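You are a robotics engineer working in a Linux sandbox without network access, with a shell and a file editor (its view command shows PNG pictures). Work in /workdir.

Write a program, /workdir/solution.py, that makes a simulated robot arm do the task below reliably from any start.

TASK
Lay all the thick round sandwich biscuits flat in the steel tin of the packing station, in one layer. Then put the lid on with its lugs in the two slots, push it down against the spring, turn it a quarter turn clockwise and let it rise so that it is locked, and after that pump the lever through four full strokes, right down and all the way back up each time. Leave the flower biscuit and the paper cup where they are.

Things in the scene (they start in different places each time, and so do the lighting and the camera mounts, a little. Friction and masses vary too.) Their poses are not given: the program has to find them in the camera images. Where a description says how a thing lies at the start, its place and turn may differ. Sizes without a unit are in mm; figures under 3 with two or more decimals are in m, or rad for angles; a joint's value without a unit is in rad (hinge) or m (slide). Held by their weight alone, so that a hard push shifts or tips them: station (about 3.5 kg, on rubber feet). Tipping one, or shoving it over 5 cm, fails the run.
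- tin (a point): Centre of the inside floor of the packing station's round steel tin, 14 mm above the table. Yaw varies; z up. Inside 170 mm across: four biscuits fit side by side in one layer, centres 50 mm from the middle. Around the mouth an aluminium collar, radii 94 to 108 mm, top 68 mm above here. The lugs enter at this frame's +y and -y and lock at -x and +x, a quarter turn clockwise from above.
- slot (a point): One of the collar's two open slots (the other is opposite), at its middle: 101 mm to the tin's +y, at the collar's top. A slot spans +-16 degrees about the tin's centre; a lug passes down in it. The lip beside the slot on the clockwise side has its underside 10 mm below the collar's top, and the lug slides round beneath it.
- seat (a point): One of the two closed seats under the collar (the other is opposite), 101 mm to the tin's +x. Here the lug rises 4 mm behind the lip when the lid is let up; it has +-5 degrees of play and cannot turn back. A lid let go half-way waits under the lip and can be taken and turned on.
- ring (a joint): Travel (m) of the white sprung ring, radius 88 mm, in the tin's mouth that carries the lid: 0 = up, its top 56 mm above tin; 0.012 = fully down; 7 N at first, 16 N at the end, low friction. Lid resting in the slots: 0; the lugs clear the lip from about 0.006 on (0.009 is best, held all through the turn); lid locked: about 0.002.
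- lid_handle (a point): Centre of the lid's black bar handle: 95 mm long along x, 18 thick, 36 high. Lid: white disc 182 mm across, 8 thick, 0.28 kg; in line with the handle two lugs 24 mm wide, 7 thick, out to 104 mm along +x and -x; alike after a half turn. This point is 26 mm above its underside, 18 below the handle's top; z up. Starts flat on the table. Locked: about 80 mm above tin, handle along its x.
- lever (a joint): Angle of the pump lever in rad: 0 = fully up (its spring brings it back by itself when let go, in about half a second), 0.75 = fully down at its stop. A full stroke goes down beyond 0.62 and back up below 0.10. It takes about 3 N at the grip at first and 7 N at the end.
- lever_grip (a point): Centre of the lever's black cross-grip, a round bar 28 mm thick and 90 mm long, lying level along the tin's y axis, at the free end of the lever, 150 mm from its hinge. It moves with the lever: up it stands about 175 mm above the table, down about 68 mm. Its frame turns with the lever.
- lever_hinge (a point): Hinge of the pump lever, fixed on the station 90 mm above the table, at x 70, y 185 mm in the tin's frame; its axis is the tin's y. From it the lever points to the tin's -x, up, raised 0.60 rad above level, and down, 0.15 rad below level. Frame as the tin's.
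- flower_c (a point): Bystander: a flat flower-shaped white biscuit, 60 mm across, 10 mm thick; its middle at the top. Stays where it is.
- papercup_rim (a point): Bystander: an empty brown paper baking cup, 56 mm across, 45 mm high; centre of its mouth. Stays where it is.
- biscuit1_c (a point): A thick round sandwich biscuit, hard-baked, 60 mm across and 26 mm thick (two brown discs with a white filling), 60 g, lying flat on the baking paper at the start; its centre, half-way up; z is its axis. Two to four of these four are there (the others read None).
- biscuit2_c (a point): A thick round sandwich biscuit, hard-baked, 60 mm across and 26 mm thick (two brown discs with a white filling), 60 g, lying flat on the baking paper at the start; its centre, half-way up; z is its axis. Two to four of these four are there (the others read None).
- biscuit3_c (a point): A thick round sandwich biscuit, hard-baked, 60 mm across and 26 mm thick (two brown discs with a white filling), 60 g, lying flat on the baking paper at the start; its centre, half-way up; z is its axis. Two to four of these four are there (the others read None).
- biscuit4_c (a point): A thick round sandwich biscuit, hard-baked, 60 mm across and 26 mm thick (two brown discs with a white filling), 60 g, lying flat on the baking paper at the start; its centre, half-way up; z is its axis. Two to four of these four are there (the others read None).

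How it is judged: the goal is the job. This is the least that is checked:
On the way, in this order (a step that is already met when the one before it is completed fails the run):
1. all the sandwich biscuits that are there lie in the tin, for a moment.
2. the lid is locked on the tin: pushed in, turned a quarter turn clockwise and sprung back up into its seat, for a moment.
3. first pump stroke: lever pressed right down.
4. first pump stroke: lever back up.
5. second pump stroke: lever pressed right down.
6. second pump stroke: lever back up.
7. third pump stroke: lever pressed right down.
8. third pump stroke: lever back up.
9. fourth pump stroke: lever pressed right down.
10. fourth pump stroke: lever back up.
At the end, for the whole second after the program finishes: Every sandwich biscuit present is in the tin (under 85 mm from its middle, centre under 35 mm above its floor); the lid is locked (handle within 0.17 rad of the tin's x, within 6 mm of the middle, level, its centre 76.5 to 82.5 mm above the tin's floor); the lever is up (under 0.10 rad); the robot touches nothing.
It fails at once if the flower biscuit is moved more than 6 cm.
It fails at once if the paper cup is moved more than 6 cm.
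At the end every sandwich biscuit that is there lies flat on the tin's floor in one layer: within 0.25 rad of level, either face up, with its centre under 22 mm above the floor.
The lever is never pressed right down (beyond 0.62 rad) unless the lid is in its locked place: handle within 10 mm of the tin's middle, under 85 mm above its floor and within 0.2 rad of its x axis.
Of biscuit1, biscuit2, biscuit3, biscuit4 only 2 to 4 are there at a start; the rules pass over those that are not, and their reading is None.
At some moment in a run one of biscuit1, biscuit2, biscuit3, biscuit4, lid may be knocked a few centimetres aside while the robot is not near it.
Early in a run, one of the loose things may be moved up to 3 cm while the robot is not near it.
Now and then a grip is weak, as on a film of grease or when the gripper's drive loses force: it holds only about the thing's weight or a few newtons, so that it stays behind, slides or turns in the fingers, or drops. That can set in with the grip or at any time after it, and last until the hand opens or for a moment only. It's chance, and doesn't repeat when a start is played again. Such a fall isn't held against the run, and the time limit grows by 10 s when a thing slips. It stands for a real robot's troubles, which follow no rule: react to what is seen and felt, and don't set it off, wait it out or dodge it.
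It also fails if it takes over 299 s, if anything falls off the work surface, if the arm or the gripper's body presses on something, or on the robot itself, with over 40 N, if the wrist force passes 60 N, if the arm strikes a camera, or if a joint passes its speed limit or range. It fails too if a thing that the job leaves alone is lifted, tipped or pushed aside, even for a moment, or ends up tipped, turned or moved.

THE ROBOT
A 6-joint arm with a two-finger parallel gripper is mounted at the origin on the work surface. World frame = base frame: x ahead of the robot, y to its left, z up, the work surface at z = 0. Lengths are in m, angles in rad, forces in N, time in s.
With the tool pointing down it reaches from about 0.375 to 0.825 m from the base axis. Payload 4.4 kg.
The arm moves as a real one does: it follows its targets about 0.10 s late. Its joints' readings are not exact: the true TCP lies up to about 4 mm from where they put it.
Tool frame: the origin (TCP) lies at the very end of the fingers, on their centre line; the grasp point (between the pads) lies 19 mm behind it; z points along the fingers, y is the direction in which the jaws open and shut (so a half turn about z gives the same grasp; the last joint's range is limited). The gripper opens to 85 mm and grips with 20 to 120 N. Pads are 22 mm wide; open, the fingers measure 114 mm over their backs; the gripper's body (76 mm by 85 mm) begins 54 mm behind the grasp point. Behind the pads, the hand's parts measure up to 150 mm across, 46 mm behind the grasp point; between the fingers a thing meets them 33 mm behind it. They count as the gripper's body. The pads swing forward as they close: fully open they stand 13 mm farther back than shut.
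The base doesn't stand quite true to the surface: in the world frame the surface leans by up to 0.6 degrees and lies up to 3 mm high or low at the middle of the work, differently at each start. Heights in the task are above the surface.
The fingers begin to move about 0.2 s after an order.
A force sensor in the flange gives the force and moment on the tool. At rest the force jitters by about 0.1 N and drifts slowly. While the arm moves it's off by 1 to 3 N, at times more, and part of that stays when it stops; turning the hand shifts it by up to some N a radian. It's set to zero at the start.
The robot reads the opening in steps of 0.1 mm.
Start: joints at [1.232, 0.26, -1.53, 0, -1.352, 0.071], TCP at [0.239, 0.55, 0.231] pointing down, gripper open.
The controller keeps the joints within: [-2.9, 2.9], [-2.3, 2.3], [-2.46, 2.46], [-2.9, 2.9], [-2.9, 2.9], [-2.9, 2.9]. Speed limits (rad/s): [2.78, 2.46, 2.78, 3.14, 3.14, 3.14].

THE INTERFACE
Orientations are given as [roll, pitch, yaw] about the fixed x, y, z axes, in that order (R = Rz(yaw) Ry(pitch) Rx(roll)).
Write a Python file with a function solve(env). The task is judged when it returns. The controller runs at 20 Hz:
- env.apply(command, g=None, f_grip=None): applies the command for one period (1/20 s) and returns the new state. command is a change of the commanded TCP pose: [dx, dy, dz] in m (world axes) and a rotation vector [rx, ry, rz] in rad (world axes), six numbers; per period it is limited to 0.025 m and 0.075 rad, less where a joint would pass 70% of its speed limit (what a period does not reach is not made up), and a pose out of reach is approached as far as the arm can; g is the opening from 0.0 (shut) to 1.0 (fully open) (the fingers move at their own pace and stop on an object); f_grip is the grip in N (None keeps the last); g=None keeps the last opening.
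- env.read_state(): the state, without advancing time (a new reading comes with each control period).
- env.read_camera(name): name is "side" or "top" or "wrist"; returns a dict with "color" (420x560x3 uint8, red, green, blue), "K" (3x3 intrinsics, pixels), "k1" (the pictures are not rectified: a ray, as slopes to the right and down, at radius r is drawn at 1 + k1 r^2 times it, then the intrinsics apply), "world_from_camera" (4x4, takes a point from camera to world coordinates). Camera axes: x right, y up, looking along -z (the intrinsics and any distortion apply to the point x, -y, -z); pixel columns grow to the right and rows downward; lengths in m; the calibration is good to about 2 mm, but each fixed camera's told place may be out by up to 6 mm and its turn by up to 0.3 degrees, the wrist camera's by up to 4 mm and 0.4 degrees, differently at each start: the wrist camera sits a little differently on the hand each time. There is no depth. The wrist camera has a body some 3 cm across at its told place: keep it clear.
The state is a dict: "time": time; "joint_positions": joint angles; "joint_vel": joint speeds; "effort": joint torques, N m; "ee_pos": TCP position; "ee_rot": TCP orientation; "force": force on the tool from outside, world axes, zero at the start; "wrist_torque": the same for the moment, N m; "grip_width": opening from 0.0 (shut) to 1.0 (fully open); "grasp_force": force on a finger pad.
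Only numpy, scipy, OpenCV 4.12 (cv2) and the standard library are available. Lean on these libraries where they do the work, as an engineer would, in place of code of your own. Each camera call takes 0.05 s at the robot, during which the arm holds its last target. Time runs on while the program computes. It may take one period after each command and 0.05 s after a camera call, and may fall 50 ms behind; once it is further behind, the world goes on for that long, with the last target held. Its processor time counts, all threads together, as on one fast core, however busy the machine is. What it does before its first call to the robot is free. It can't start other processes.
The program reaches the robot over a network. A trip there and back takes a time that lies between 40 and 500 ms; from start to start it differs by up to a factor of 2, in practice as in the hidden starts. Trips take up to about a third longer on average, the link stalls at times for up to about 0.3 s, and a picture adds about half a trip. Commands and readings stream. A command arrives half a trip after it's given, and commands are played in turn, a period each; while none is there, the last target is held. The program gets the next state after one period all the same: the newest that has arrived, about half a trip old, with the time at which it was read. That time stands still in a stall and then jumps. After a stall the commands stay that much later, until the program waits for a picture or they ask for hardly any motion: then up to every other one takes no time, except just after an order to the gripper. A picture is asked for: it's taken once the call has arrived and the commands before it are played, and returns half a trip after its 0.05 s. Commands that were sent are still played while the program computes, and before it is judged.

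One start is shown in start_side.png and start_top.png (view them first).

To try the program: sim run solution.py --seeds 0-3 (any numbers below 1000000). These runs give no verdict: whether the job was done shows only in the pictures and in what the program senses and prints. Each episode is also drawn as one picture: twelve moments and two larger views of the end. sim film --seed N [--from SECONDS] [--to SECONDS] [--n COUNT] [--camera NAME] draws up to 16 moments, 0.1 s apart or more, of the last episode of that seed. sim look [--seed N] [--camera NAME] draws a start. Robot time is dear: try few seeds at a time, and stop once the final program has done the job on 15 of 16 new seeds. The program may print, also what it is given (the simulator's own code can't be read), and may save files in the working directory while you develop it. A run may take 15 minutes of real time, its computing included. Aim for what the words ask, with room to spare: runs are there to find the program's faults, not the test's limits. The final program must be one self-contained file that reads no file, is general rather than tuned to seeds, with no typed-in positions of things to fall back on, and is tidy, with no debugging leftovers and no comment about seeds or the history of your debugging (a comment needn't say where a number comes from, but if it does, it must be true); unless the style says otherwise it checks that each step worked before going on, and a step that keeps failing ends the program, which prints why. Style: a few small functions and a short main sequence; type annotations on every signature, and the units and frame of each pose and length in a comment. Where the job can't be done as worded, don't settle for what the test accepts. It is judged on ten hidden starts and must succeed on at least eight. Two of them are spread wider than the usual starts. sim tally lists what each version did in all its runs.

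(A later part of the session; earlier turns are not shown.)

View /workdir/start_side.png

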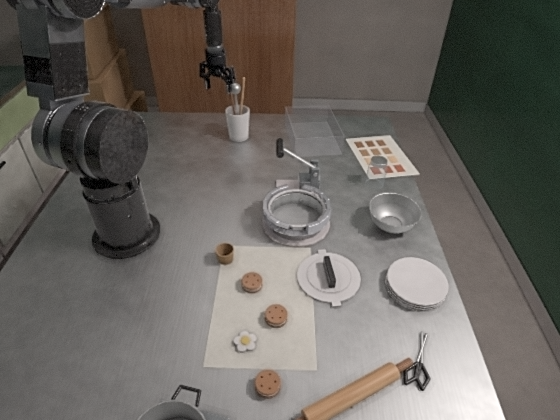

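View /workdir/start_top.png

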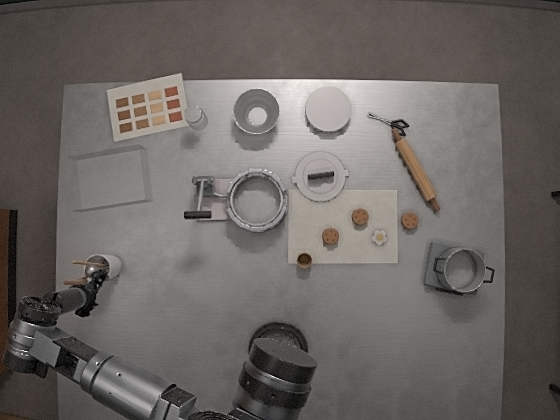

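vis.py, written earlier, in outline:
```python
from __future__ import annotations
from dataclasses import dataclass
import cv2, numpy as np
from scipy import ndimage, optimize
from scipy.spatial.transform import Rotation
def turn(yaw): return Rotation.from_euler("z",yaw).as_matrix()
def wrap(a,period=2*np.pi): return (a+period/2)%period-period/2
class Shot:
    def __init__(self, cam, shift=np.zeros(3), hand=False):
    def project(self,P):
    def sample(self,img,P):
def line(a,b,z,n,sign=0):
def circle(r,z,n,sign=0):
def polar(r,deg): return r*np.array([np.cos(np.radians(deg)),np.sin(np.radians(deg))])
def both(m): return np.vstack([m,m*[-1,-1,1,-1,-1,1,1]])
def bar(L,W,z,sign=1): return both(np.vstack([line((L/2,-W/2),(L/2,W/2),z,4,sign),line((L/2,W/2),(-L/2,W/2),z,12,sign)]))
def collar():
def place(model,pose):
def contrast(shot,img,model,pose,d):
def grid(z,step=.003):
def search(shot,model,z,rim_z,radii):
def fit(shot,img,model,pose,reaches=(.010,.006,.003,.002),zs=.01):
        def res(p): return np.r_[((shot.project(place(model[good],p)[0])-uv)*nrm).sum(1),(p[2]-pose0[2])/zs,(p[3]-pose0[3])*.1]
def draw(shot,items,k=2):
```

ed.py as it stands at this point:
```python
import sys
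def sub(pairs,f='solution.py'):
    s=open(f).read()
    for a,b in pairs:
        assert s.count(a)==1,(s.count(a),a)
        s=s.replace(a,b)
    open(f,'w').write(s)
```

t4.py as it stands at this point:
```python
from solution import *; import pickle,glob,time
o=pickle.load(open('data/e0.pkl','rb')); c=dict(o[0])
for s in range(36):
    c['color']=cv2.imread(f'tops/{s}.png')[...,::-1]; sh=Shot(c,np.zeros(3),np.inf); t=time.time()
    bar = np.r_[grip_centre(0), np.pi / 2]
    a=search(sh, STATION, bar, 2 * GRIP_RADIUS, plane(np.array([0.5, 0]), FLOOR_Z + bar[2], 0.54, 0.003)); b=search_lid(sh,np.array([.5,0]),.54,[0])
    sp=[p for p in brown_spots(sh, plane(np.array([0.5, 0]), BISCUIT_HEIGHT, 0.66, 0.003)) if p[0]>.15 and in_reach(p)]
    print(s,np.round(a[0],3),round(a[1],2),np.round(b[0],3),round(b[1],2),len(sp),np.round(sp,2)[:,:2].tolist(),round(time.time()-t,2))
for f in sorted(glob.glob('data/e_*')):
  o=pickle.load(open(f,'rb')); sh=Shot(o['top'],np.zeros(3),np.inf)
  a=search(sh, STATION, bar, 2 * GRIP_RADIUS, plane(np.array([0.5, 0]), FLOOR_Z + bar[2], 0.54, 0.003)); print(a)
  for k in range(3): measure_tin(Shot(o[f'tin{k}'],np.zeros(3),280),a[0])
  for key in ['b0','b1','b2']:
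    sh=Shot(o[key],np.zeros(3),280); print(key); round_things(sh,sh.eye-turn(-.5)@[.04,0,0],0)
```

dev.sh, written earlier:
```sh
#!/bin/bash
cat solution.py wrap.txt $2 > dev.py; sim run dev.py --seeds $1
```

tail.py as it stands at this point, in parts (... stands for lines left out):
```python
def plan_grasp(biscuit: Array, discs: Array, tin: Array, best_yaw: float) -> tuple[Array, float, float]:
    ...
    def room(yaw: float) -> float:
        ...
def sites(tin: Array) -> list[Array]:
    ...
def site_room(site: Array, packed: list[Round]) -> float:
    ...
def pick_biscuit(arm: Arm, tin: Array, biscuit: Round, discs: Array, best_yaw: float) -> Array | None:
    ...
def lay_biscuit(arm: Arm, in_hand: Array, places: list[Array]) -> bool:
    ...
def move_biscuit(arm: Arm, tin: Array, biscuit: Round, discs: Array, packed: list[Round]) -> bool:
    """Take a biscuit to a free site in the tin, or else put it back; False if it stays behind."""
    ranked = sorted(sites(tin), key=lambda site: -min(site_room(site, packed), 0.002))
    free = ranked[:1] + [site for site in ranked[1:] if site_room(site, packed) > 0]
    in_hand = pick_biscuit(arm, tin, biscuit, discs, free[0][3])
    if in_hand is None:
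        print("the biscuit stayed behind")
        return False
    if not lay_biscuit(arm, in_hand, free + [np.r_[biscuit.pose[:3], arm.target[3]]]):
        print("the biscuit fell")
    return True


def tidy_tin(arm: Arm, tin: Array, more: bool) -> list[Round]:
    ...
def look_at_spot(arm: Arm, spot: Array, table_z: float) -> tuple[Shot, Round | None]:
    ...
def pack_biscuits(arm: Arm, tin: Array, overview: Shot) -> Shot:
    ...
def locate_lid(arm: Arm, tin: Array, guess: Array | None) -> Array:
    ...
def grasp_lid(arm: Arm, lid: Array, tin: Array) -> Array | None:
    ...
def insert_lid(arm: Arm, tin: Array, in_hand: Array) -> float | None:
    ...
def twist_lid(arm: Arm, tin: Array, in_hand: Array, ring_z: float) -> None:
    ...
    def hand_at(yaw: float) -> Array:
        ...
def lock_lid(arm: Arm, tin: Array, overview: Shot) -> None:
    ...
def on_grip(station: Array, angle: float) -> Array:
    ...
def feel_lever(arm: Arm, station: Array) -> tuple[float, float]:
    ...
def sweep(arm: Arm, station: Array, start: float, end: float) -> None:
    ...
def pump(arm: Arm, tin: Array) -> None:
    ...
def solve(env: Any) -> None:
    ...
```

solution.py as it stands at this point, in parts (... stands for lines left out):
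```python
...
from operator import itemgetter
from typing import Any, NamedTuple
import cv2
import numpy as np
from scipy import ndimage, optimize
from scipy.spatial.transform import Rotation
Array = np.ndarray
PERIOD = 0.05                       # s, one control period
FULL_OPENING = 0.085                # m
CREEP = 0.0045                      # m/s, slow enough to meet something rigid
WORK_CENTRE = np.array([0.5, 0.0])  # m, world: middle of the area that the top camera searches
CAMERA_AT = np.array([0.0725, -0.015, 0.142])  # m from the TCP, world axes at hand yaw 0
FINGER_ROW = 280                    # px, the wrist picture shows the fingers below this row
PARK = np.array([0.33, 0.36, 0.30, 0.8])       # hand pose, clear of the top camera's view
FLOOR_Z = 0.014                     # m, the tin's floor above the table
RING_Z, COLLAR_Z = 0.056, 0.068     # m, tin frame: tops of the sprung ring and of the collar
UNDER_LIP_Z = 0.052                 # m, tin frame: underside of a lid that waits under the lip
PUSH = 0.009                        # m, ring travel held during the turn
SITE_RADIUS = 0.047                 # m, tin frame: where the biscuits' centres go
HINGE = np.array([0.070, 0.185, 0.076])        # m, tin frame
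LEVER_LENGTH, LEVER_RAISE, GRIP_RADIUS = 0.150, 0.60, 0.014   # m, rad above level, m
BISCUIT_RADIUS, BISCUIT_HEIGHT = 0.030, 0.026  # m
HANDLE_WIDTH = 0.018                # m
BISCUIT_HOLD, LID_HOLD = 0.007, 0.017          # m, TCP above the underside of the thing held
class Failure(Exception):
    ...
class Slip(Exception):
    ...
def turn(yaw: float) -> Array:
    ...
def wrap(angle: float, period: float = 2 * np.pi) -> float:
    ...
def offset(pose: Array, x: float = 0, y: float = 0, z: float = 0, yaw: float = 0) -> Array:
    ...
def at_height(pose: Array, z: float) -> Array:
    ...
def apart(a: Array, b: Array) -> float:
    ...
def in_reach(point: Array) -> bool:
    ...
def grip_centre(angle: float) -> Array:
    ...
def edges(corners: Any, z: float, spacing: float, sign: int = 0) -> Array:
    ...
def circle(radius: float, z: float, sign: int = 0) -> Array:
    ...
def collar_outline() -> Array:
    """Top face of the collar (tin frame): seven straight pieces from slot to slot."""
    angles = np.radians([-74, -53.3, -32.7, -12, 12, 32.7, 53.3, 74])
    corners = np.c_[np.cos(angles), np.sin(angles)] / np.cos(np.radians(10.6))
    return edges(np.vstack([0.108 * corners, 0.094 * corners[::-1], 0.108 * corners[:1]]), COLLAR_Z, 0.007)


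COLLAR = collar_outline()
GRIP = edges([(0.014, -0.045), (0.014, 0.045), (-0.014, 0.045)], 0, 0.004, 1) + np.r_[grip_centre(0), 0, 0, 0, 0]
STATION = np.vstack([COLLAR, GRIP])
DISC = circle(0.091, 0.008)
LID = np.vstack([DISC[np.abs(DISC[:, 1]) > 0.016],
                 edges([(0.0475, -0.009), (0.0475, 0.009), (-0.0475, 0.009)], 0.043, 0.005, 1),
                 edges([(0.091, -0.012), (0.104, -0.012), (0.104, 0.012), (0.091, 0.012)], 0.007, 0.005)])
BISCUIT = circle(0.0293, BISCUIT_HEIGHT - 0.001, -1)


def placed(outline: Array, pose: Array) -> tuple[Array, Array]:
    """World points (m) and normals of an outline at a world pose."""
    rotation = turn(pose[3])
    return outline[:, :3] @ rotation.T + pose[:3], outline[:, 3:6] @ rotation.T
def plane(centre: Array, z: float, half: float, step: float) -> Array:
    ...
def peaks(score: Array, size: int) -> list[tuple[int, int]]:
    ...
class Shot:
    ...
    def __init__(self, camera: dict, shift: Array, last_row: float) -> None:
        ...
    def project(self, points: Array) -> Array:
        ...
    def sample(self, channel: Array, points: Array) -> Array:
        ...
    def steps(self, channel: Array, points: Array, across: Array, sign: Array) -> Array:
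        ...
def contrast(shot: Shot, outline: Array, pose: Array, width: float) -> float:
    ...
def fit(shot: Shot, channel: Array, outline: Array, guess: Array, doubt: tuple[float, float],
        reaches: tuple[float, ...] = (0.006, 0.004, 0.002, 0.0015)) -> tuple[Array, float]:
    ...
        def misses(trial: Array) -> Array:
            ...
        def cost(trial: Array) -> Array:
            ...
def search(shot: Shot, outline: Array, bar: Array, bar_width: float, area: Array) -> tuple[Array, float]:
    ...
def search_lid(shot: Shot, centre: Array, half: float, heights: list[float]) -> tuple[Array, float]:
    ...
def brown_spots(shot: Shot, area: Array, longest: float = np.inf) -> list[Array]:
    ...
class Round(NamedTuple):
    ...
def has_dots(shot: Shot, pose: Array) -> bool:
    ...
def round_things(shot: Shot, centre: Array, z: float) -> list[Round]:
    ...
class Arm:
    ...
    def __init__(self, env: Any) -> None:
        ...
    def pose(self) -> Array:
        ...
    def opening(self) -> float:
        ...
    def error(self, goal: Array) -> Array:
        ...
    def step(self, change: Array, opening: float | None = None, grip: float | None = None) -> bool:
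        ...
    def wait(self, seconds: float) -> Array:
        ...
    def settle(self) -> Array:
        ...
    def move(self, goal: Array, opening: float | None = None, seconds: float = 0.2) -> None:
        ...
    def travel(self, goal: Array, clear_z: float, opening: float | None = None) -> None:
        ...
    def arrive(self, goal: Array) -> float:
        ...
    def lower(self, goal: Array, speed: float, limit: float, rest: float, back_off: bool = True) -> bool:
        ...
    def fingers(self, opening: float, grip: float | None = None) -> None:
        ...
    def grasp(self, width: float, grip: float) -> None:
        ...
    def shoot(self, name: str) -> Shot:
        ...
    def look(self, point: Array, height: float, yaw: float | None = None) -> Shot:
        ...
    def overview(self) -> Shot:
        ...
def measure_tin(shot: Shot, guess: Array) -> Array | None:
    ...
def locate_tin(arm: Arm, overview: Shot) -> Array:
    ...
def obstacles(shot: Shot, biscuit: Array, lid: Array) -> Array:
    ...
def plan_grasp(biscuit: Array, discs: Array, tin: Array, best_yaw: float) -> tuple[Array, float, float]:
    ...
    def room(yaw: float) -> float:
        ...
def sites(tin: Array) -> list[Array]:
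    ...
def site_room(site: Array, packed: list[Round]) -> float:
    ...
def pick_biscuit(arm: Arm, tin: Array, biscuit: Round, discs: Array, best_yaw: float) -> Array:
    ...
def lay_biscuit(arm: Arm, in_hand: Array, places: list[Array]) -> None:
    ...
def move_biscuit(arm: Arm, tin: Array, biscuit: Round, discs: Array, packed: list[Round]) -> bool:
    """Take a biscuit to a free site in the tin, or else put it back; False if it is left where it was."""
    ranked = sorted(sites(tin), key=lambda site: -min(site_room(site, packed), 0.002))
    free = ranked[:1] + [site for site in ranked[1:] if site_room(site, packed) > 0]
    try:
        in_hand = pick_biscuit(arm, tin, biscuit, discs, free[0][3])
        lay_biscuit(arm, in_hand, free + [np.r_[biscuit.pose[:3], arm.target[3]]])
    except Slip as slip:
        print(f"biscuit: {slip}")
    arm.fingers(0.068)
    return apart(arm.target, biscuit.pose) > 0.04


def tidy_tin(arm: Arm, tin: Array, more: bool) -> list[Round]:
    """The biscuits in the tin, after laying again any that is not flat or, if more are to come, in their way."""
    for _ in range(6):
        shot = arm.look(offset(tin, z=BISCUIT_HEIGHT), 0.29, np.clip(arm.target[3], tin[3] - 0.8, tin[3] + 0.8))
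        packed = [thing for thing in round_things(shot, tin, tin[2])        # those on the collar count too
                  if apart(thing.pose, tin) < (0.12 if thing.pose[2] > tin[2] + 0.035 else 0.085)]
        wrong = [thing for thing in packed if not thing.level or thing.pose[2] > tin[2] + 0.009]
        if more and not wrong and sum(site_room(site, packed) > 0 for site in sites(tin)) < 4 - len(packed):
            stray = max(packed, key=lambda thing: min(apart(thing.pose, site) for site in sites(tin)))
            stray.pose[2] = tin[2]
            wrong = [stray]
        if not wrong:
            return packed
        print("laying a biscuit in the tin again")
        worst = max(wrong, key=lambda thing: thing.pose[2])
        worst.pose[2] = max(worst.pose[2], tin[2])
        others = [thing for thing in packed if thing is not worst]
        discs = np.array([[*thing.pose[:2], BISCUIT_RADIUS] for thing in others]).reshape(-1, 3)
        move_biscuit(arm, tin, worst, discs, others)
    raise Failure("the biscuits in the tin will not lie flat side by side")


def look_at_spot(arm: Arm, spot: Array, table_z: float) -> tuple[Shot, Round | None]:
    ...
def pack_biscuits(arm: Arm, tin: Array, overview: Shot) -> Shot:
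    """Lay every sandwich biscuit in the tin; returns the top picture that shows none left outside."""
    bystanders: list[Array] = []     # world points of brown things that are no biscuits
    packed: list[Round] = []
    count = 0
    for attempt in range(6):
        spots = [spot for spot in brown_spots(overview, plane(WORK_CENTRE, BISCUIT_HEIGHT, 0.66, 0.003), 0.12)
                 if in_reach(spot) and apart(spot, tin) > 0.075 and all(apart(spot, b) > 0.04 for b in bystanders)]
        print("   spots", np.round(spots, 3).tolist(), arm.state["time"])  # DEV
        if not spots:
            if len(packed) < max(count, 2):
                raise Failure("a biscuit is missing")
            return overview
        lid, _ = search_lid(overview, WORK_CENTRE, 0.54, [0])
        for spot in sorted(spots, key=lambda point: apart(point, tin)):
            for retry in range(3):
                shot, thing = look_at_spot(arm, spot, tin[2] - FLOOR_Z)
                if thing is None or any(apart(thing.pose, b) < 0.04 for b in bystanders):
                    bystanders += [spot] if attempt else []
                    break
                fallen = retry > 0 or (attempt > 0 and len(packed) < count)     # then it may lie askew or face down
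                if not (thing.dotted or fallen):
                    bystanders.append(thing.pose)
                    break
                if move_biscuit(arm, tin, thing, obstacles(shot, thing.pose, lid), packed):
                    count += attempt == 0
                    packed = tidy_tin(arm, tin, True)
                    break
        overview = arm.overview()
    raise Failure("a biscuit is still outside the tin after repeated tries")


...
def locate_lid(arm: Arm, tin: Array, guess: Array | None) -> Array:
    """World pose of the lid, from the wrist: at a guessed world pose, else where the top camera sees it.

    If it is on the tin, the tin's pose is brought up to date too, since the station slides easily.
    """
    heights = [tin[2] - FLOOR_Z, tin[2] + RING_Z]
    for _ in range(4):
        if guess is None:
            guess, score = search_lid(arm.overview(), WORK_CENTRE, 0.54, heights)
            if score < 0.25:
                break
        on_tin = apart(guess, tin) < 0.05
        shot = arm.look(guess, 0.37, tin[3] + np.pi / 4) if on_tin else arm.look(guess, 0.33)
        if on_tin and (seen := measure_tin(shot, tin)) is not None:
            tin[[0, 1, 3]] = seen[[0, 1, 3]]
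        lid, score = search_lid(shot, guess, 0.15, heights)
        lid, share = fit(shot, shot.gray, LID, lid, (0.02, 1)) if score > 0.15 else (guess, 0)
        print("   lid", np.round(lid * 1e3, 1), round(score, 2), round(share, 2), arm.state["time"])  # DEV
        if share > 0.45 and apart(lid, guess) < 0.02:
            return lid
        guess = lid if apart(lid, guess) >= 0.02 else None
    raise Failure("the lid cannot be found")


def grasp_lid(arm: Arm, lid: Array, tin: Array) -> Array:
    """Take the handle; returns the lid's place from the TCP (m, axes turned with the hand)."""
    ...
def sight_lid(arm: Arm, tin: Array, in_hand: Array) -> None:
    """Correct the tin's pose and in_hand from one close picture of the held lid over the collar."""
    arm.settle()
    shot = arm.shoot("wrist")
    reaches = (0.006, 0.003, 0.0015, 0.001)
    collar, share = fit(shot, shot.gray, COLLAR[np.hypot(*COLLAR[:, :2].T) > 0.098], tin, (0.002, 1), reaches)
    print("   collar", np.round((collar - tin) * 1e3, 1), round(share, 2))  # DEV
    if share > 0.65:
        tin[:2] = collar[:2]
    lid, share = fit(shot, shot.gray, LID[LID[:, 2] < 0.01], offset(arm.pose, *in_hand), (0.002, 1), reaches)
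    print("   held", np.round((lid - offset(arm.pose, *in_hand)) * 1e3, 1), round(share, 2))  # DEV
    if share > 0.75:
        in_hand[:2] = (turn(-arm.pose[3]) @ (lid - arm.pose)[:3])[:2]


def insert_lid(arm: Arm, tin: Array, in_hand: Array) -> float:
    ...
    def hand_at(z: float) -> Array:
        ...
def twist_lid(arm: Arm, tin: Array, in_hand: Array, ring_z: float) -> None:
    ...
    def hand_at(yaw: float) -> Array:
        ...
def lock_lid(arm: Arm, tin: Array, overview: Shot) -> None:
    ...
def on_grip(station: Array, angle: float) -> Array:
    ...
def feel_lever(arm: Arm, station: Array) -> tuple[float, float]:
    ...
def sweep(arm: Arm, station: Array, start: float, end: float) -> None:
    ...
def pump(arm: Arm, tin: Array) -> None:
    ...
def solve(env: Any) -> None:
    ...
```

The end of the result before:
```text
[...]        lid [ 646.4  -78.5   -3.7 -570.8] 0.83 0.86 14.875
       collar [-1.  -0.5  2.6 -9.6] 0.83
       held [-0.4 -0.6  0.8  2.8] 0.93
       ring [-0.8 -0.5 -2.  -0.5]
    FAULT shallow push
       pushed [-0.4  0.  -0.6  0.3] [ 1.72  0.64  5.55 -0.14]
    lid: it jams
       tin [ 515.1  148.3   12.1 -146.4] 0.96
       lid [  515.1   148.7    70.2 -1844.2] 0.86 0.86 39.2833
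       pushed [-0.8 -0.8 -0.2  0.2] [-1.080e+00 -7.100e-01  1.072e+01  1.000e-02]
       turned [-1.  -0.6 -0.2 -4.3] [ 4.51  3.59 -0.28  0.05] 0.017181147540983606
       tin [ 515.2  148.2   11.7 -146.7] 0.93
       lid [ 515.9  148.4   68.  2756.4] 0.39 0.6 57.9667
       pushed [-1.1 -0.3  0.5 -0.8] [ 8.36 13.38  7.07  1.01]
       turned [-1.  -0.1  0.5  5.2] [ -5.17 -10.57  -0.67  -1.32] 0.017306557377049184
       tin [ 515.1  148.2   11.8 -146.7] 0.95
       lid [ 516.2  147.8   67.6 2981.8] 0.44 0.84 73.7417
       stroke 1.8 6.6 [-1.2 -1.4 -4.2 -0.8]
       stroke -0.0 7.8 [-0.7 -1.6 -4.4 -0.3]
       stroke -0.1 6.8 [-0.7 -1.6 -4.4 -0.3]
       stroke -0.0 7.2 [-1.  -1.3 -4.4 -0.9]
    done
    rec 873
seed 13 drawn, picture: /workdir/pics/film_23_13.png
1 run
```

```bash
cd /workdir; cat > t8.py <<'E'
from solution import *; import pickle,glob,io,contextlib
from vis import draw
np.set_printoptions(suppress=True,precision=1)
ims=[]
H=LID[LID[:,2]>.02]
for f in sorted(glob.glob('data/r_*')):
  P=pickle.load(open(f,'rb'))['pics']
  with contextlib.redirect_stdout(io.StringIO()):
    t=search(Shot(P[0],np.zeros(3),1e9), STATION, np.r_[grip_centre(0), np.pi / 2], .028, plane(WORK_CENTRE, FLOOR_Z + grip_centre(0)[2], 0.54, 0.003))[0]
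    t=measure_tin(Shot(P[1],np.zeros(3),280),t)
  for i,p in enumerate(P):
    st=p['state']; sh=Shot(p,np.zeros(3),280)
    if p['name']=='wrist' and i>2 and apart(sh.eye,t)<.05 and sh.eye[2]>.385:
        with contextlib.redirect_stdout(io.StringIO()): c=measure_tin(sh,t)
        if c is None: print('none'); continue
        l,s=search_lid(sh,c,.15,[c[2]-.014,c[2]+.056]); l2,q=fit(sh,sh.gray,LID,l,(.02,1))
        h,hs=search(sh,H,np.array([0,0,.038,0]),.02,plane(c,c[2]+.054+.038,.15,.003)); h2,hq=fit(sh,sh.gray,H,h,(.02,1))
        rel=lambda a:np.r_[(a-c)[:3]*1e3,np.degrees(wrap(a[3]-c[3],np.pi))]
        print(f,i,rel(l),round(s,2),rel(l2),round(q,2),'| handle',rel(h),round(hs,2),rel(h2),round(hq,2))
        if '873' in f or ('5400' in f and i==len(P)-1): sh.rgb=p['color']; ims.append(draw(sh,[(LID,l2)],2)[:600,250:850])
cv2.imwrite('m.png',np.vstack([np.hstack(ims[:2]),np.hstack(ims[2:4])]))
E
python3 t8.py
```

View /workdir/m.png

```text
data/r_427668.pkl 17 [-0.7 -0.7 55.  -0. ] 0.66 [-0.6 -0.8 55.  -0.1] 0.74 | handle [-0.5 -0.9 51.9 -0. ] 0.94 [-0.7 -1.5 46.   0. ] 1.0
data/r_429.pkl 14 [ 2.2  2.1 54.9  0.4] 0.64 [ 1.6  1.9 54.2  0.7] 0.69 | handle [ 1.8  2.  51.7  0.5] 0.89 [ 1.2  1.4 44.   0.4] 1.0
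data/r_4779.pkl 16 [ 3.9  1.2 54.3  1.5] 0.49 [ 2.8  0.9 52.8  0.7] 0.65 | handle [ 3.3  1.3 51.7  0.5] 0.93 [ 2.7  0.8 43.2  0.5] 1.0
data/r_5400.pkl 13 [ 3.  -9.5 62.2 88.1] 0.5 [ 3.1 -8.8 66.3 88. ] 0.67 | handle [ 1.1 -5.2 53.5 88.2] 0.98 [ 0.8 -5.3 51.3 88.2] 1.0
data/r_5400.pkl 15 [ 1.6  4.8 61.3 89.9] 0.6 [ 2.7  5.1 62.5 89.9] 0.76 | handle [-0.5  2.4 53.3 90. ] 0.99 [-0.8  2.1 49.7 89.9] 1.0
data/r_5400.pkl 17 [-0.4 -2.2 52.1 81.4] 0.79 [-0.6 -2.4 51.  81.5] 0.79 | handle [-0.2 -2.6 52.4 81.3] 0.75 [-1.2 -3.2 38.2 81.2] 0.98
data/r_5400.pkl 18 [ 0.9 -0.9 51.  44.2] 0.66 [ 1.  -0.9 50.7 43.6] 0.81 | handle [ 1.3 -0.6 52.3 43.7] 0.74 [ 0.7 -1.4 36.7 43.9] 0.93
data/r_5400.pkl 19 [ 4.3 -0.1 57.3  0.6] 0.52 [ 4.2 -0.  58.6  1.2] 0.65 | handle [ 2.6 -0.8 52.3  0.4] 0.91 [ 1.9 -1.7 41.4  0.4] 1.0
data/r_5808.pkl 15 [-0.4  0.5 54.7  1.4] 0.61 [-0.7  0.4 53.7 -0.2] 0.82 | handle [-0.5  0.4 51.8 -0.1] 0.93 [-1.2 -0.2 42.9 -0.2] 0.96
data/r_6133.pkl 16 [ 2.1  0.4 55.3 -0. ] 0.45 [ 2.2  0.2 54.5  0.1] 0.65 | handle [ 1.7  0.5 51.6  0.1] 0.84 [ 1.3 -0.  43.6 -0.2] 0.96
data/r_6976.pkl 11 [ 28.9 -68.   64.   65.3] 0.6 [ 28.3 -67.6  67.8  65.2] 0.77 | handle [ 29.3 -70.9  54.5  65.2] 0.81 [ 29.2 -69.9  58.4  65.3] 1.0
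none
data/r_6976.pkl 14 [-0.4  0.8 54.7  6.1] 0.58 [-0.4  0.8 54.3  0.7] 0.85 | handle [-0.   0.7 52.4  0.3] 0.96 [ 0.6 -1.2 29.8  0.3] 0.91
data/r_7658.pkl 11 [ 0.2 -0.5 57.4 89.9] 0.72 [ 0.  -0.4 57.5 89.8] 0.8 | handle [ 0.1 -0.8 52.2 89.9] 0.93 [-1.9 -5.5 30.  89.9] 0.91
data/r_7658.pkl 14 [ 5.7  0.8 53.6  0.8] 0.56 [ 5.7  1.  52.1  1.4] 0.56 | handle [ 4.6  0.8 51.6  0.8] 0.87 [ 3.7  0.2 41.2  0.8] 1.0
data/r_8050.pkl 13 [-1.1  0.4 56.1  0.8] 0.59 [-0.7 -0.1 55.   0.8] 0.72 | handle [-0.8  0.2 52.4  0.5] 0.93 [-1.4 -0.4 43.3  0.5] 1.0
data/r_873.pkl 5 [ 0.1  0.4 57.5 82.5] 0.88 [-0.   0.4 58.1 82.7] 0.86 | handle [ 0.   0.2 52.8 82.6] 0.97 [-0.6 -0.3 44.8 82.5] 0.91
data/r_873.pkl 6 [  1.1  -0.1  56.9 -13.3] 0.38 [  0.7   0.2  56.2 -13.3] 0.6 | handle [ 0.9  0.3 52.9  0. ] 0.95 [ 0.5 -0.  47.6  0.1] 1.0
data/r_873.pkl 7 [ 1.7 -0.4 56.7 -0.9] 0.6 [ 1.  -0.4 55.8 -0.5] 0.84 | handle [ 2.  -2.5 53.8 -5.9] 0.46 [ 0.8 -0.9 46.9 -0.8] 1.0
```

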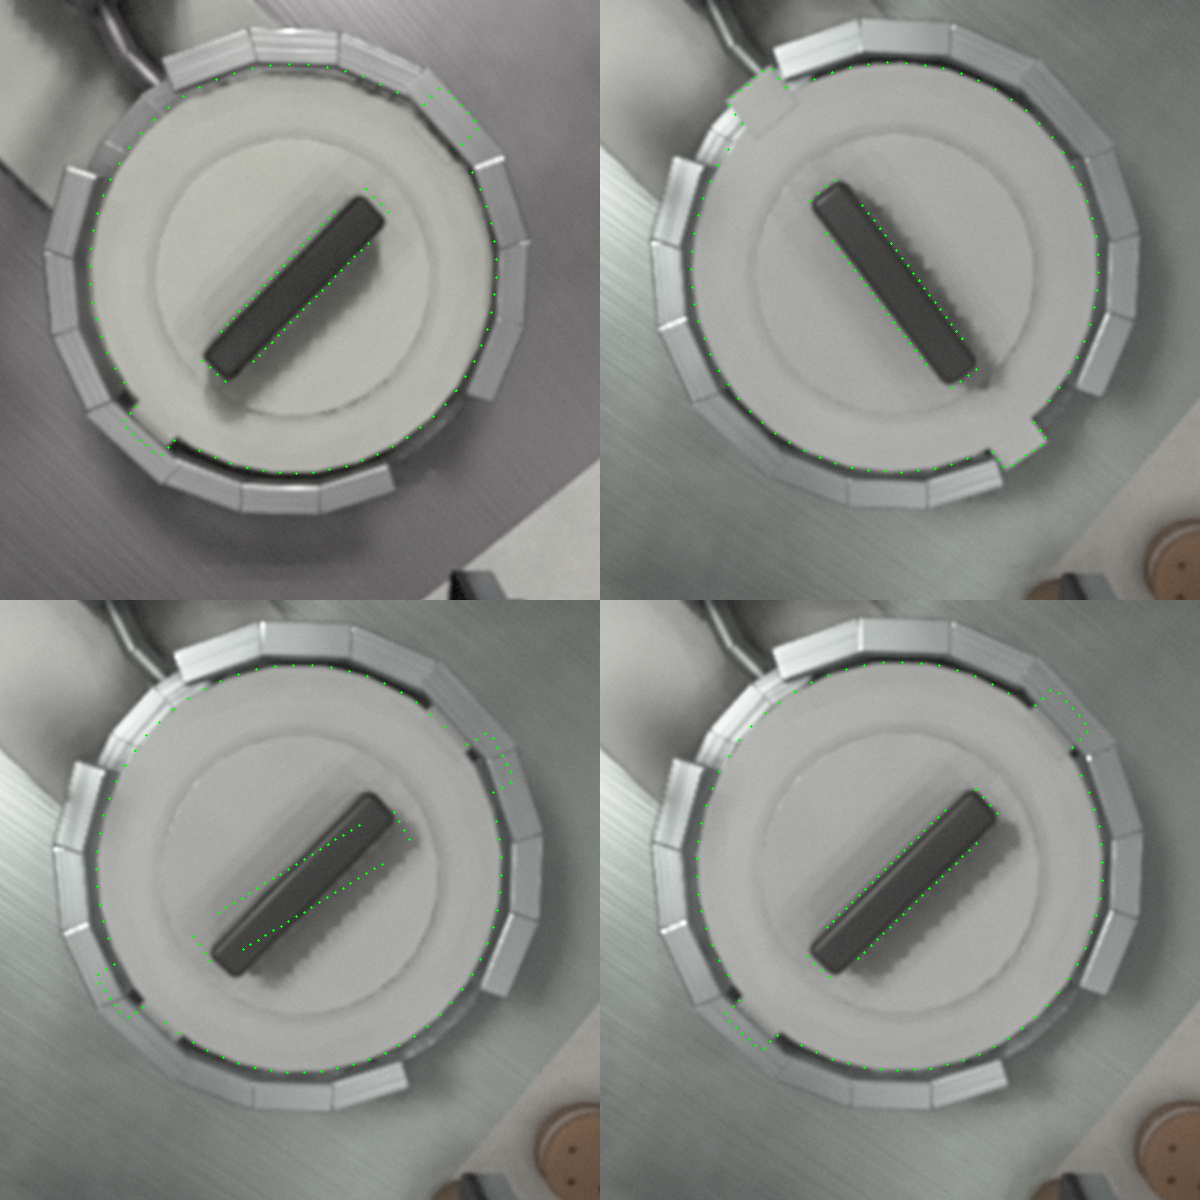

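```bash
cd /workdir; python3 - <<'E'
from ed import sub
s=open('solution.py').read()
a=s.index('DISC = circle'); b=s.index('BISCUIT = circle')
s=s[:a]+'''DISC = np.array([row for row in circle(0.091, 0.008) if abs(row[1]) > 0.016])
LUGS = edges([(0.091, -0.012), (0.104, -0.012), (0.104, 0.012), (0.091, 0.012)], 0.007, 0.005)
HANDLE = edges([(0.0475, -0.009), (0.0475, 0.009), (-0.0475, 0.009)], 0.035, 0.004, 1)
LID = np.vstack([DISC, HANDLE])     # without the lugs, which the collar hides once the lid is on
'''+s[b:]
open('solution.py','w').write(s)
sub([('LID[LID[:, 2] < 0.01]','np.vstack([DISC, LUGS])'),
('''        if share > 0.45 and apart(lid, guess) < 0.02:
            return lid
''','''        if share > 0.45 and apart(lid, guess) < 0.02:
            trials = [offset(lid, yaw=yaw) for yaw in np.radians(np.arange(-90, 90, 2))]
            lid = max(trials, key=lambda trial: contrast(shot, HANDLE, trial, 0.004))
            handle, share = fit(shot, shot.gray, HANDLE, lid, (0.003, 1))
            print("   handle", np.round((handle - lid) * 1e3, 1), round(share, 2), round(handle[3] * 1e3))  # DEV
            if share > 0.6:
                return np.r_[lid[:3], handle[3]]
'''),
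('''def tidy_tin(arm: Arm, tin: Array, more: bool) -> list[Round]:
    """The biscuits in the tin, after laying again any that is not flat or, if more are to come, in their way."""
    for _ in range(6):
        shot = arm.look(offset(tin, z=BISCUIT_HEIGHT), 0.29, np.clip(arm.target[3], tin[3] - 0.8, tin[3] + 0.8))
        packed = [thing for thing in round_things(shot, tin, tin[2])        # those on the collar count too
                  if apart(thing.pose, tin) < (0.12 if thing.pose[2] > tin[2] + 0.035 else 0.085)]
''','''def look_in_tin(arm: Arm, tin: Array, expected: int) -> list[Round]:
    """The biscuits in the tin or on its collar; a higher view takes in more if there are too few."""
    for height in (0.29, 0.42):
        shot = arm.look(offset(tin, z=BISCUIT_HEIGHT), height, np.clip(arm.target[3], tin[3] - 0.8, tin[3] + 0.8))
        seen = [thing for thing in round_things(shot, tin, tin[2])
                if apart(thing.pose, tin) < (0.12 if thing.pose[2] > tin[2] + 0.035 else 0.085)]
        if len(seen) >= expected:
            break
    return seen


def tidy_tin(arm: Arm, tin: Array, expected: int, more: bool) -> list[Round]:
    """The biscuits in the tin, after laying again any that is not flat or, if more are to come, in their way."""
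    for _ in range(6):
        packed = look_in_tin(arm, tin, expected)
'''),
('packed = tidy_tin(arm, tin, True)','packed = tidy_tin(arm, tin, len(packed) + 1, True)'),
])
E
cat >> t8.py <<'E'
print()
for f in sorted(glob.glob('data/r_*')):
  P=pickle.load(open(f,'rb'))['pics']
  for i,p in enumerate(P):
    sh=Shot(p,np.zeros(3),280)
    if p['name']=='wrist' and i>2 and (.315<sh.eye[2]<.338 or .385<sh.eye[2]<.445) and p['state']['time']>12:
        c=sh.eye-turn(p['state']['ee_rot'][2])@[.033,0,0]
        l,s=search_lid(sh,c,.15,[-.003,.066])
        if s<.15 or apart(l,c)>.03: continue
        lid,q=fit(sh,sh.gray,LID,l,(.02,1))
        trials = [offset(lid, yaw=yaw) for yaw in np.radians(np.arange(-90, 90, 2))]
        l3 = max(trials, key=lambda trial: contrast(sh, HANDLE, trial, 0.004))
        h,hq = fit(sh, sh.gray, HANDLE, l3, (0.003, 1))
        print(f,i,lid[:3]*1e3,round(s,2),round(q,2),round(np.degrees(wrap(h[3]-lid[3],np.pi)),1),round(hq,2))
E
python3 t8.py | cut -c1-100; python3 t4.py | cut -c38-75 | head -36 | paste - - -
```

```text
data/r_427668.pkl 17 [-0.5 -1.1 55.1 -0.1] 0.96 [-0.6 -1.  55.  -0.3] 0.93 | handle [-0.7 -1.5 53.9 
data/r_429.pkl 14 [ 1.6  1.8 54.7  0.5] 0.9 [ 1.5  1.7 54.1  0.4] 0.95 | handle [ 1.4  1.6 53.5  0.5
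data/r_4779.pkl 16 [ 3.1  0.9 53.8  0.5] 0.8 [ 2.6  0.8 52.6  0.5] 1.0 | handle [ 2.9  0.9 53.3  0.5
data/r_5400.pkl 13 [ 1.4 -7.3 60.7 88.2] 0.54 [ 2.4 -8.7 67.6 88.1] 0.69 | handle [ 0.6 -5.7 54.3 88
data/r_5400.pkl 15 [-0.3  2.6 59.2 89.9] 0.57 [ 0.7  4.8 69.3 90. ] 0.64 | handle [-1.1  2.  54.4 89
data/r_5400.pkl 17 [-0.6 -2.4 51.9 81.4] 0.93 [-0.7 -2.5 50.8 81.6] 0.98 | handle [-0.7 -2.6 52.7 81
data/r_5400.pkl 18 [ 1.  -0.9 51.4 43.9] 0.89 [ 1.  -0.8 50.9 44.6] 0.9 | handle [ 1.2 -0.8 52.6 43.
data/r_5400.pkl 19 [ 2.5 -0.9 55.3  0.4] 0.79 [ 2.3 -0.9 54.5  0.3] 0.84 | handle [ 2.2 -1.4 53.1  0
data/r_5808.pkl 15 [-0.6  0.2 54.3 -0.2] 0.95 [-0.8  0.2 53.6 -0.3] 0.98 | handle [-1.  -0.  53.4 -0
data/r_6133.pkl 16 [ 1.7  0.1 55.7  0.2] 0.81 [ 2.   0.3 54.8 -0.3] 0.87 | handle [ 1.4 -0.  53.1  0
data/r_6976.pkl 11 [ 29.7 -69.9  61.9  65.3] 0.55 [ 28.9 -68.7  69.2  65.7] 0.75 | handle [ 30.1 -71
none
data/r_6976.pkl 14 [-0.5  0.6 54.6  0.3] 0.98 [-0.5  0.7 54.4  0.3] 0.98 | handle [-0.4  0.2 53.4  0
data/r_7658.pkl 11 [-0.  -0.7 57.2 89.9] 0.92 [ 0.  -0.5 57.3 89.4] 0.97 | handle [-0.3 -1.3 53.9 89
data/r_7658.pkl 14 [ 4.7  0.5 54.1  0.9] 0.59 [ 3.3  0.3 49.6  0.8] 0.88 | handle [ 3.9  0.4 52.6  0
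data/r_8050.pkl 13 [-0.8 -0.1 55.5  0.5] 0.9 [-0.9 -0.2 55.   0.4] 0.99 | handle [-1.2 -0.3 53.5  0.
data/r_873.pkl 5 [-0.1  0.3 57.4 82.5] 0.97 [-0.1  0.3 57.8 82.6] 1.0 | handle [-0.5 -0.2 53.9 82.6]
data/r_873.pkl 6 [ 0.6  0.1 56.1  0.1] 0.94 [ 0.6  0.1 56.1  0.1] 1.0 | handle [ 0.5 -0.2 54.3  0.2]
data/r_873.pkl 7 [ 1.1 -0.7 56.3 -0.8] 0.89 [ 1.  -0.7 56.  -0.8] 0.98 | handle [ 0.9 -1.  54.1 -0.7

data/r_427668.pkl 14 [ 677.2 -222.    -2.7] 0.73 0.83 0.1 0.98
data/r_427668.pkl 17 [553.8  87.4  65.8] 0.96 0.93 0.3 1.0
data/r_429.pkl 6 [520.9 136.7  -2.2] 0.24 0.64 0.1 0.7
data/r_429.pkl 11 [658.4 -51.7  -4.8] 0.87 0.79 0.0 0.96
data/r_429.pkl 14 [515.9 138.4  64.9] 0.9 0.95 -0.0 1.0
data/r_4779.pkl 13 [ 634.7 -132.9   -4.8] 0.94 1.0 -0.1 0.98
data/r_4779.pkl 16 [529.9 200.1  62.9] 0.78 1.0 0.0 1.0
data/r_5400.pkl 12 [ 622.  -149.    -4.2] 0.91 0.84 -0.8 0.91
data/r_5400.pkl 13 [488.8 160.1  78.3] 0.52 0.68 -0.0 0.93
data/r_5400.pkl 15 [486.5 173.2  79.2] 0.57 0.64 -0.1 1.0
data/r_5400.pkl 17 [486.7 166.   60.9] 0.93 0.98 -0.4 1.0
data/r_5400.pkl 18 [488.3 167.5  61.3] 0.9 0.89 -0.0 0.84
data/r_5400.pkl 19 [489.3 167.2  64.7] 0.88 0.91 -0.1 1.0
data/r_5808.pkl 12 [ 669.5 -207.3   -2.9] 0.95 1.0 -0.2 1.0
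data/r_5808.pkl 15 [470.   47.9  67.7] 0.95 0.98 0.1 1.0
data/r_6133.pkl 13 [ 603.4 -148.7   -2.4] 0.74 0.8 0.6 0.88
data/r_6133.pkl 16 [459.  199.2  66.8] 0.81 0.86 -0.0 0.88
data/r_6976.pkl 10 [ 661.1 -222.9   -0.6] 0.91 0.99 -0.0 0.98
data/r_6976.pkl 12 [544.5  51.8  83.7] 0.59 0.78 -0.5 1.0
data/r_6976.pkl 14 [515.8 119.9  69.8] 0.98 0.99 -0.1 0.98
data/r_7658.pkl 9 [ 666.  -213.3   -8.8] 0.92 0.94 -0.1 0.95
data/r_7658.pkl 11 [521.3 123.   66.3] 0.92 0.98 0.2 0.98
data/r_7658.pkl 14 [524.  123.9  59. ] 0.57 0.87 -0.0 1.0
data/r_8050.pkl 11 [ 602.3 -133.6    0.8] 0.83 0.97 0.2 1.0
data/r_8050.pkl 13 [525.8 171.   68.1] 0.94 0.99 0.1 1.0
data/r_873.pkl 3 [649.  -77.9  -3.5] 0.9 0.93 -0.1 0.98
data/r_873.pkl 5 [517.7 147.3  69.9] 0.97 1.0 -0.0 1.0
data/r_873.pkl 6 [518.4 146.9  67.8] 0.95 1.0 -0.0 1.0
data/r_873.pkl 7 [518.7 146.1  67.8] 0.94 0.98 0.0 1.0
[ 0.69  -0.076 -0.     0.848] 0.9 7 [[	57  -0.147 -0.     0.588] 0.76 5 [[0.3	 0.689 -0.087 -0.     0.799] 1.0 6 [[0
662 -0.253 -0.     0.992] 0.88 4 [[0.4	[ 0.626 -0.156 -0.     0.785] 0.87 6 [	[ 0.662 -0.18  -0.    -1.737] 0.91 6 [
[ 0.657 -0.225 -0.    -0.831] 0.91 5 [	[ 0.669 -0.24  -0.    -1.444] 0.95 6 [	36 -0.298 -0.     2.386] 0.91 8 [[0.5,
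641 -0.144 -0.     2.557] 0.87 7 [[0.4	 [ 0.671 -0.187 -0.    -0.457] 0.95 6 	 [ 0.648 -0.139 -0.     1.321] 0.75 7 
[ 0.607 -0.135 -0.     2.788] 0.84 5 [	 [ 0.658 -0.089 -0.    -0.559] 0.92 6 	.694 -0.222 -0.     1.988] 0.43 7 [[0.
[ 0.636 -0.234  0.     1.965] 0.67 5 [	 [ 0.548 -0.225 -0.    -0.096] 0.71 5 	 [ 0.631 -0.216 -0.     2.858] 0.9 5 [
 [ 0.654 -0.27  -0.     2.529] 0.83 6 	 [ 0.668 -0.197 -0.    -1.797] 0.9 5 [	.662 -0.127 -0.    -0.611] 0.91 6 [[0.
 [ 0.636 -0.274 -0.    -0.063] 0.86 8 	.706 -0.082 -0.     1.244] 0.83 4 [[0.	 [ 0.655 -0.083  0.    -2.776] 0.67 5 
 [ 0.588 -0.141 -0.    -0.528] 0.9 6 [	 [ 0.67  -0.273  0.     0.118] 0.64 6 	.642 -0.171 -0.     2.348] 0.87 4 [[0.
 [ 0.654 -0.142 -0.     1.916] 0.69 6 	[ 0.613 -0.291  0.     0.771] 0.57 6 [	 [ 0.63  -0.314 -0.    -0.912] 0.97 4 
.638 -0.207 -0.    -2.798] 0.77 5 [[0.	 [ 0.549 -0.146 -0.     1.058] 0.66 8 	 [ 0.714 -0.06  -0.    -2.364] 0.98 7 
[ 0.646 -0.366 -0.     2.148] 0.94 6 [	.615 -0.165 -0.     0.415] 0.65 5 [[0.	.568 -0.212 -0.     2.748] 0.76 8 [[0.
```

```bash
cd /workdir; python3 - <<'E'
from ed import sub
sub([('if score > 0.15 else (guess, 0)','if score > 0.35 else (lid, 0)'),
('guess = lid if apart(lid, guess) >= 0.02 else None','guess = lid if score > 0.2 and apart(lid, guess) >= 0.02 else None'),
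('expected: int, more: bool) -> list[Round]:\n    """The biscuits in the tin, after laying again any that is not flat or, if more are to come, in their way."""','expected: int) -> list[Round]:\n    """The biscuits in the tin, after laying again any that is not flat or that blocks a second site."""'),
('if more and not wrong','if not wrong'),('len(packed) + 1, True)','len(packed) + 1)'),
('or else put it back; False if it is left where it was.','or else put it back; False if it stays behind.'),
('''        print(f"biscuit: {slip}")
    arm.fingers(0.068)
    return apart(arm.target, biscuit.pose) > 0.04
''','''        print(f"biscuit: {slip}")
        taken = apart(arm.target, biscuit.pose) > 0.04
    arm.fingers(0.068)
    return taken
'''),('''    try:
        in_hand = pick_biscuit''','''    taken = True
    try:
        in_hand = pick_biscuit'''),
])
E
time ./dev.sh 100-107 > b1.txt; grep -vE "^ +(round|room|grasp|station|stroke|handle|spots|lay True|printed)|drawn" b1.txt
```

```text
seed 100: ran (142.16 s, 2.32 s of it while the program computed)
  peaks (forces smoothed over 0.04 s; joint_speed as a share of its limit): {'wrist_N': 16.79, 'joint_speed': 0.53}
       tin [ 480.3  144.2    9.3 -262.2] 0.85
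       tin [ 480.1  147.1    9.1 -267.3] 0.82
       lid [ 701.8 -194.3   -5.8 -594.1] 0.93 0.98 69.975
       collar [ -0.2  -1.3   1.8 -10.7] 0.79
       held [-0.1 -0.1  0.3  4.1] 0.88
       ring [-0.2 -0.6 -1.3  0.5]
       pushed [-0.4 -0.7 -0.2  0.5] [-3.900e-01  3.800e-01  1.077e+01  1.000e-02]
       turned [-0.6 -0.7 -0.2 -4.2] [-3.83  2.17 -0.22  0.2 ] 0.017181147540983606
       tin [ 480.1  145.3   10.1 -267.1] 0.92
       lid [ 480.6  143.8   65.  -258.8] 0.9 0.97 98.9583
    done
    rec 5622
seed 101: ran (213.12 s, 2.17 s of it while the program computed)
  peaks (forces smoothed over 0.04 s; joint_speed as a share of its limit): {'wrist_N': 22.57, 'joint_speed': 0.54}
       tin [598.   90.4   9.3  63.7] 0.93
       tin [597.4  92.8   8.5  64.3] 0.79
    laying a biscuit in the tin again
       lid [ 601.4 -173.9   -3.4 -958.4] 0.77 0.97 142.575
       collar [1.  0.  0.9 7.5] 0.75
       held [-0.3 -0.8  0.   0.8] 0.68
       ring [ 0.1 -0.3 -0.9 -0.1]
       pushed [-0.8 -0.5 -0.2  0.5] [-3.25 -1.32 10.72  0.09]
       turned [-0.7 -0.6 -0.2 -0.8] [ 7.53  1.45 -0.2   0.18] 0.01705573770491803
       tin [597.6  91.8   9.2  64.8] 0.89
       lid [  598.5    91.5    65.5 -3073.7] 0.83 0.87 169.0667
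    done
    rec 9089
seed 102: ran (154.91 s, 2.21 s of it while the program computed)
  peaks (forces smoothed over 0.04 s; joint_speed as a share of its limit): {'wrist_N': 16.68, 'joint_speed': 0.52}
       tin [ 442.5   83.4    5.1 -113.8] 0.91
       tin [ 442.9   79.2    4.9 -107.6] 0.79
    biscuit: the grip is lost
       lid [ 644.8 -139.6  -10.5 -529.3] 0.75 0.91 83.1833
       collar [ -1.    0.6   1.4 -13.6] 0.78
       held [-0.4 -0.4  0.6  0.2] 0.84
       ring [-0.1  0.2 -1.2  0.1]
       pushed [-1.1 -0.1 -0.2  0.1] [ 0.06 -0.93 10.58  0.05]
       turned [-1.1 -1.  -0.2 -4.3] [0.17 0.96 0.44 0.22] 0.017306557377049184
       tin [ 442.8   81.2    5.9 -119.7] 0.89
       lid [ 443.3   84.4   60.6 3035.2] 0.78 0.97 112.75
    done
    rec 1023
seed 103: ran (160.65 s, 2.17 s of it while the program computed)
  peaks (forces smoothed over 0.04 s; joint_speed as a share of its limit): {'wrist_N': 16.24, 'joint_speed': 0.53}
       tin [407.7 188.1   8.1 224.2] 0.87
       tin [403.7 191.5   8.6 223.9] 0.86
    laying a biscuit in the tin again
       lid [  659.8  -240.7    -6.4 -1101.2] 0.91 0.99 88.9917
       collar [ 0.7 -0.1  0.2 -0.9] 0.73
       held [-0.3 -0.   0.6  1.8] 0.8
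       ring [-0.2 -0.5  0.4  0.3]
       pushed [-0.3 -0.5 -0.2  0.3] [-0.98  1.34 10.11  0.06]
       turned [ 0.2 -0.3  0.4 -1.1] [-0.08 -2.91 -0.23  0.13] 0.017181147540983606
       tin [405.9 189.7   8.3 225.2] 0.91
       lid [  405.7   188.9    62.7 -2916. ] 0.95 0.99 116.9
    done
    rec 9183
seed 104: ran (125.54 s, 4.42 s of it while the program computed)
  peaks (forces smoothed over 0.04 s; joint_speed as a share of its limit): {'wrist_N': 19.12, 'joint_speed': 0.54}
       tin [ 543.6  165.9   10.5 -217.8] 0.96
       tin [ 544.5  167.3   10.9 -218.6] 0.85
       lid [ 630.3 -111.9   -5.1  482.9] 0.7 0.77 98.1667
       lid [ 630.4 -112.    -5.1  487.3] 0.7 0.76 106.5583
       lid [ 630.4 -112.    -5.1  486.8] 0.72 0.78 115.1583
       lid [ 630.4 -112.    -5.   488.1] 0.71 0.75 123.6833
    stopped: the lid cannot be found
    rec 7659
seed 105: ran (162.52 s, 1.97 s of it while the program computed)
  peaks (forces smoothed over 0.04 s; joint_speed as a share of its limit): {'wrist_N': 18.34, 'joint_speed': 0.51}
       tin [549.1 142.8  12.4  14.6] 0.84
       tin [543.5 139.2  12.9  15. ] 0.84
    laying a biscuit in the tin again
       lid [ 611.5 -320.1   -2.1 1825.4] 0.83 0.98 91.45
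       collar [ 0.8 -0.8  0.2 -2.3] 0.85
       held [ 0.5 -0.6  1.6 -0. ] 0.81
       ring [-0.4 -0.1  0.  -0.4]
       pushed [-0.4 -0.2 -0.2 -0.4] [-2.4  -0.5  10.36  0.07]
       turned [ 0.9 -0.1  0.5 -5. ] [ 6.58 -3.16  0.22  0.07] 0.017181147540983606
       tin [545.9 140.7  13.1  19.4] 0.92
       lid [546.1 138.6  68.1  31.5] 0.97 0.97 118.9917
    done
    rec 865
seed 106: ran (191.29 s, 2.38 s of it while the program computed)
  peaks (forces smoothed over 0.04 s; joint_speed as a share of its limit): {'wrist_N': 19.85, 'joint_speed': 0.55}
       tin [515.5 181.3  11.2 -16.2] 0.97
       tin [516.8 179.4  12.2 -15.7] 0.96
       lid [  634.4  -256.7    -3.5 -3063.2] 0.86 0.92 119.9333
       collar [ 1.4 -0.5  1.  -3.1] 0.77
       held [ 0.6 -0.2  0.7 -4.9] 0.81
       ring [-0.1  0.  -1.5  0. ]
       pushed [-1.  -0.4 -0.2  0. ] [-3.59 -0.47 11.28 -0.03]
       turned [ 0.3  0.1  0.5 -3.6] [ 6.84 -1.32  0.65  0.4 ] 0.01705573770491803
       tin [516.2 180.1  12.  -14.5] 0.94
       lid [  517.4   179.9    67.7 -3151.1] 0.94 1.0 147.8
    done
    rec 6236
seed 107: ran (194.7 s, 2.44 s of it while the program computed)
  peaks (forces smoothed over 0.04 s; joint_speed as a share of its limit): {'wrist_N': 19.88, 'joint_speed': 0.53}
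       tin [604.5  60.8   7.1 155.8] 0.85
       tin [605.1  57.3   6.6 152.1] 0.83
       lid [ 585.4 -271.4   -5.8 2520.9] 0.85 0.86 121.5833
       collar [ 1.3 -0.7  2.9 -8.7] 0.83
       held [ 1.5 -1.1  0.1  8.1] 0.77
       ring [-0.   0.2 -1.4  0.1]
       pushed [-0.9  0.1 -0.2  0.1] [ 1.04  1.23 10.41  0.14]
       turned [ 3.1  0.8  3.1 -1.3] [-2.97 -1.56  2.41  0.05] 0.017181147540983606
       tin [604.7  59.    7.6 156. ] 0.86
       lid [604.3  56.7  61.7 155.9] 0.79 0.81 151.2833
    done
    rec 960
8 run

real	7m43.026s
user	0m0.034s
sys	0m0.015s
```

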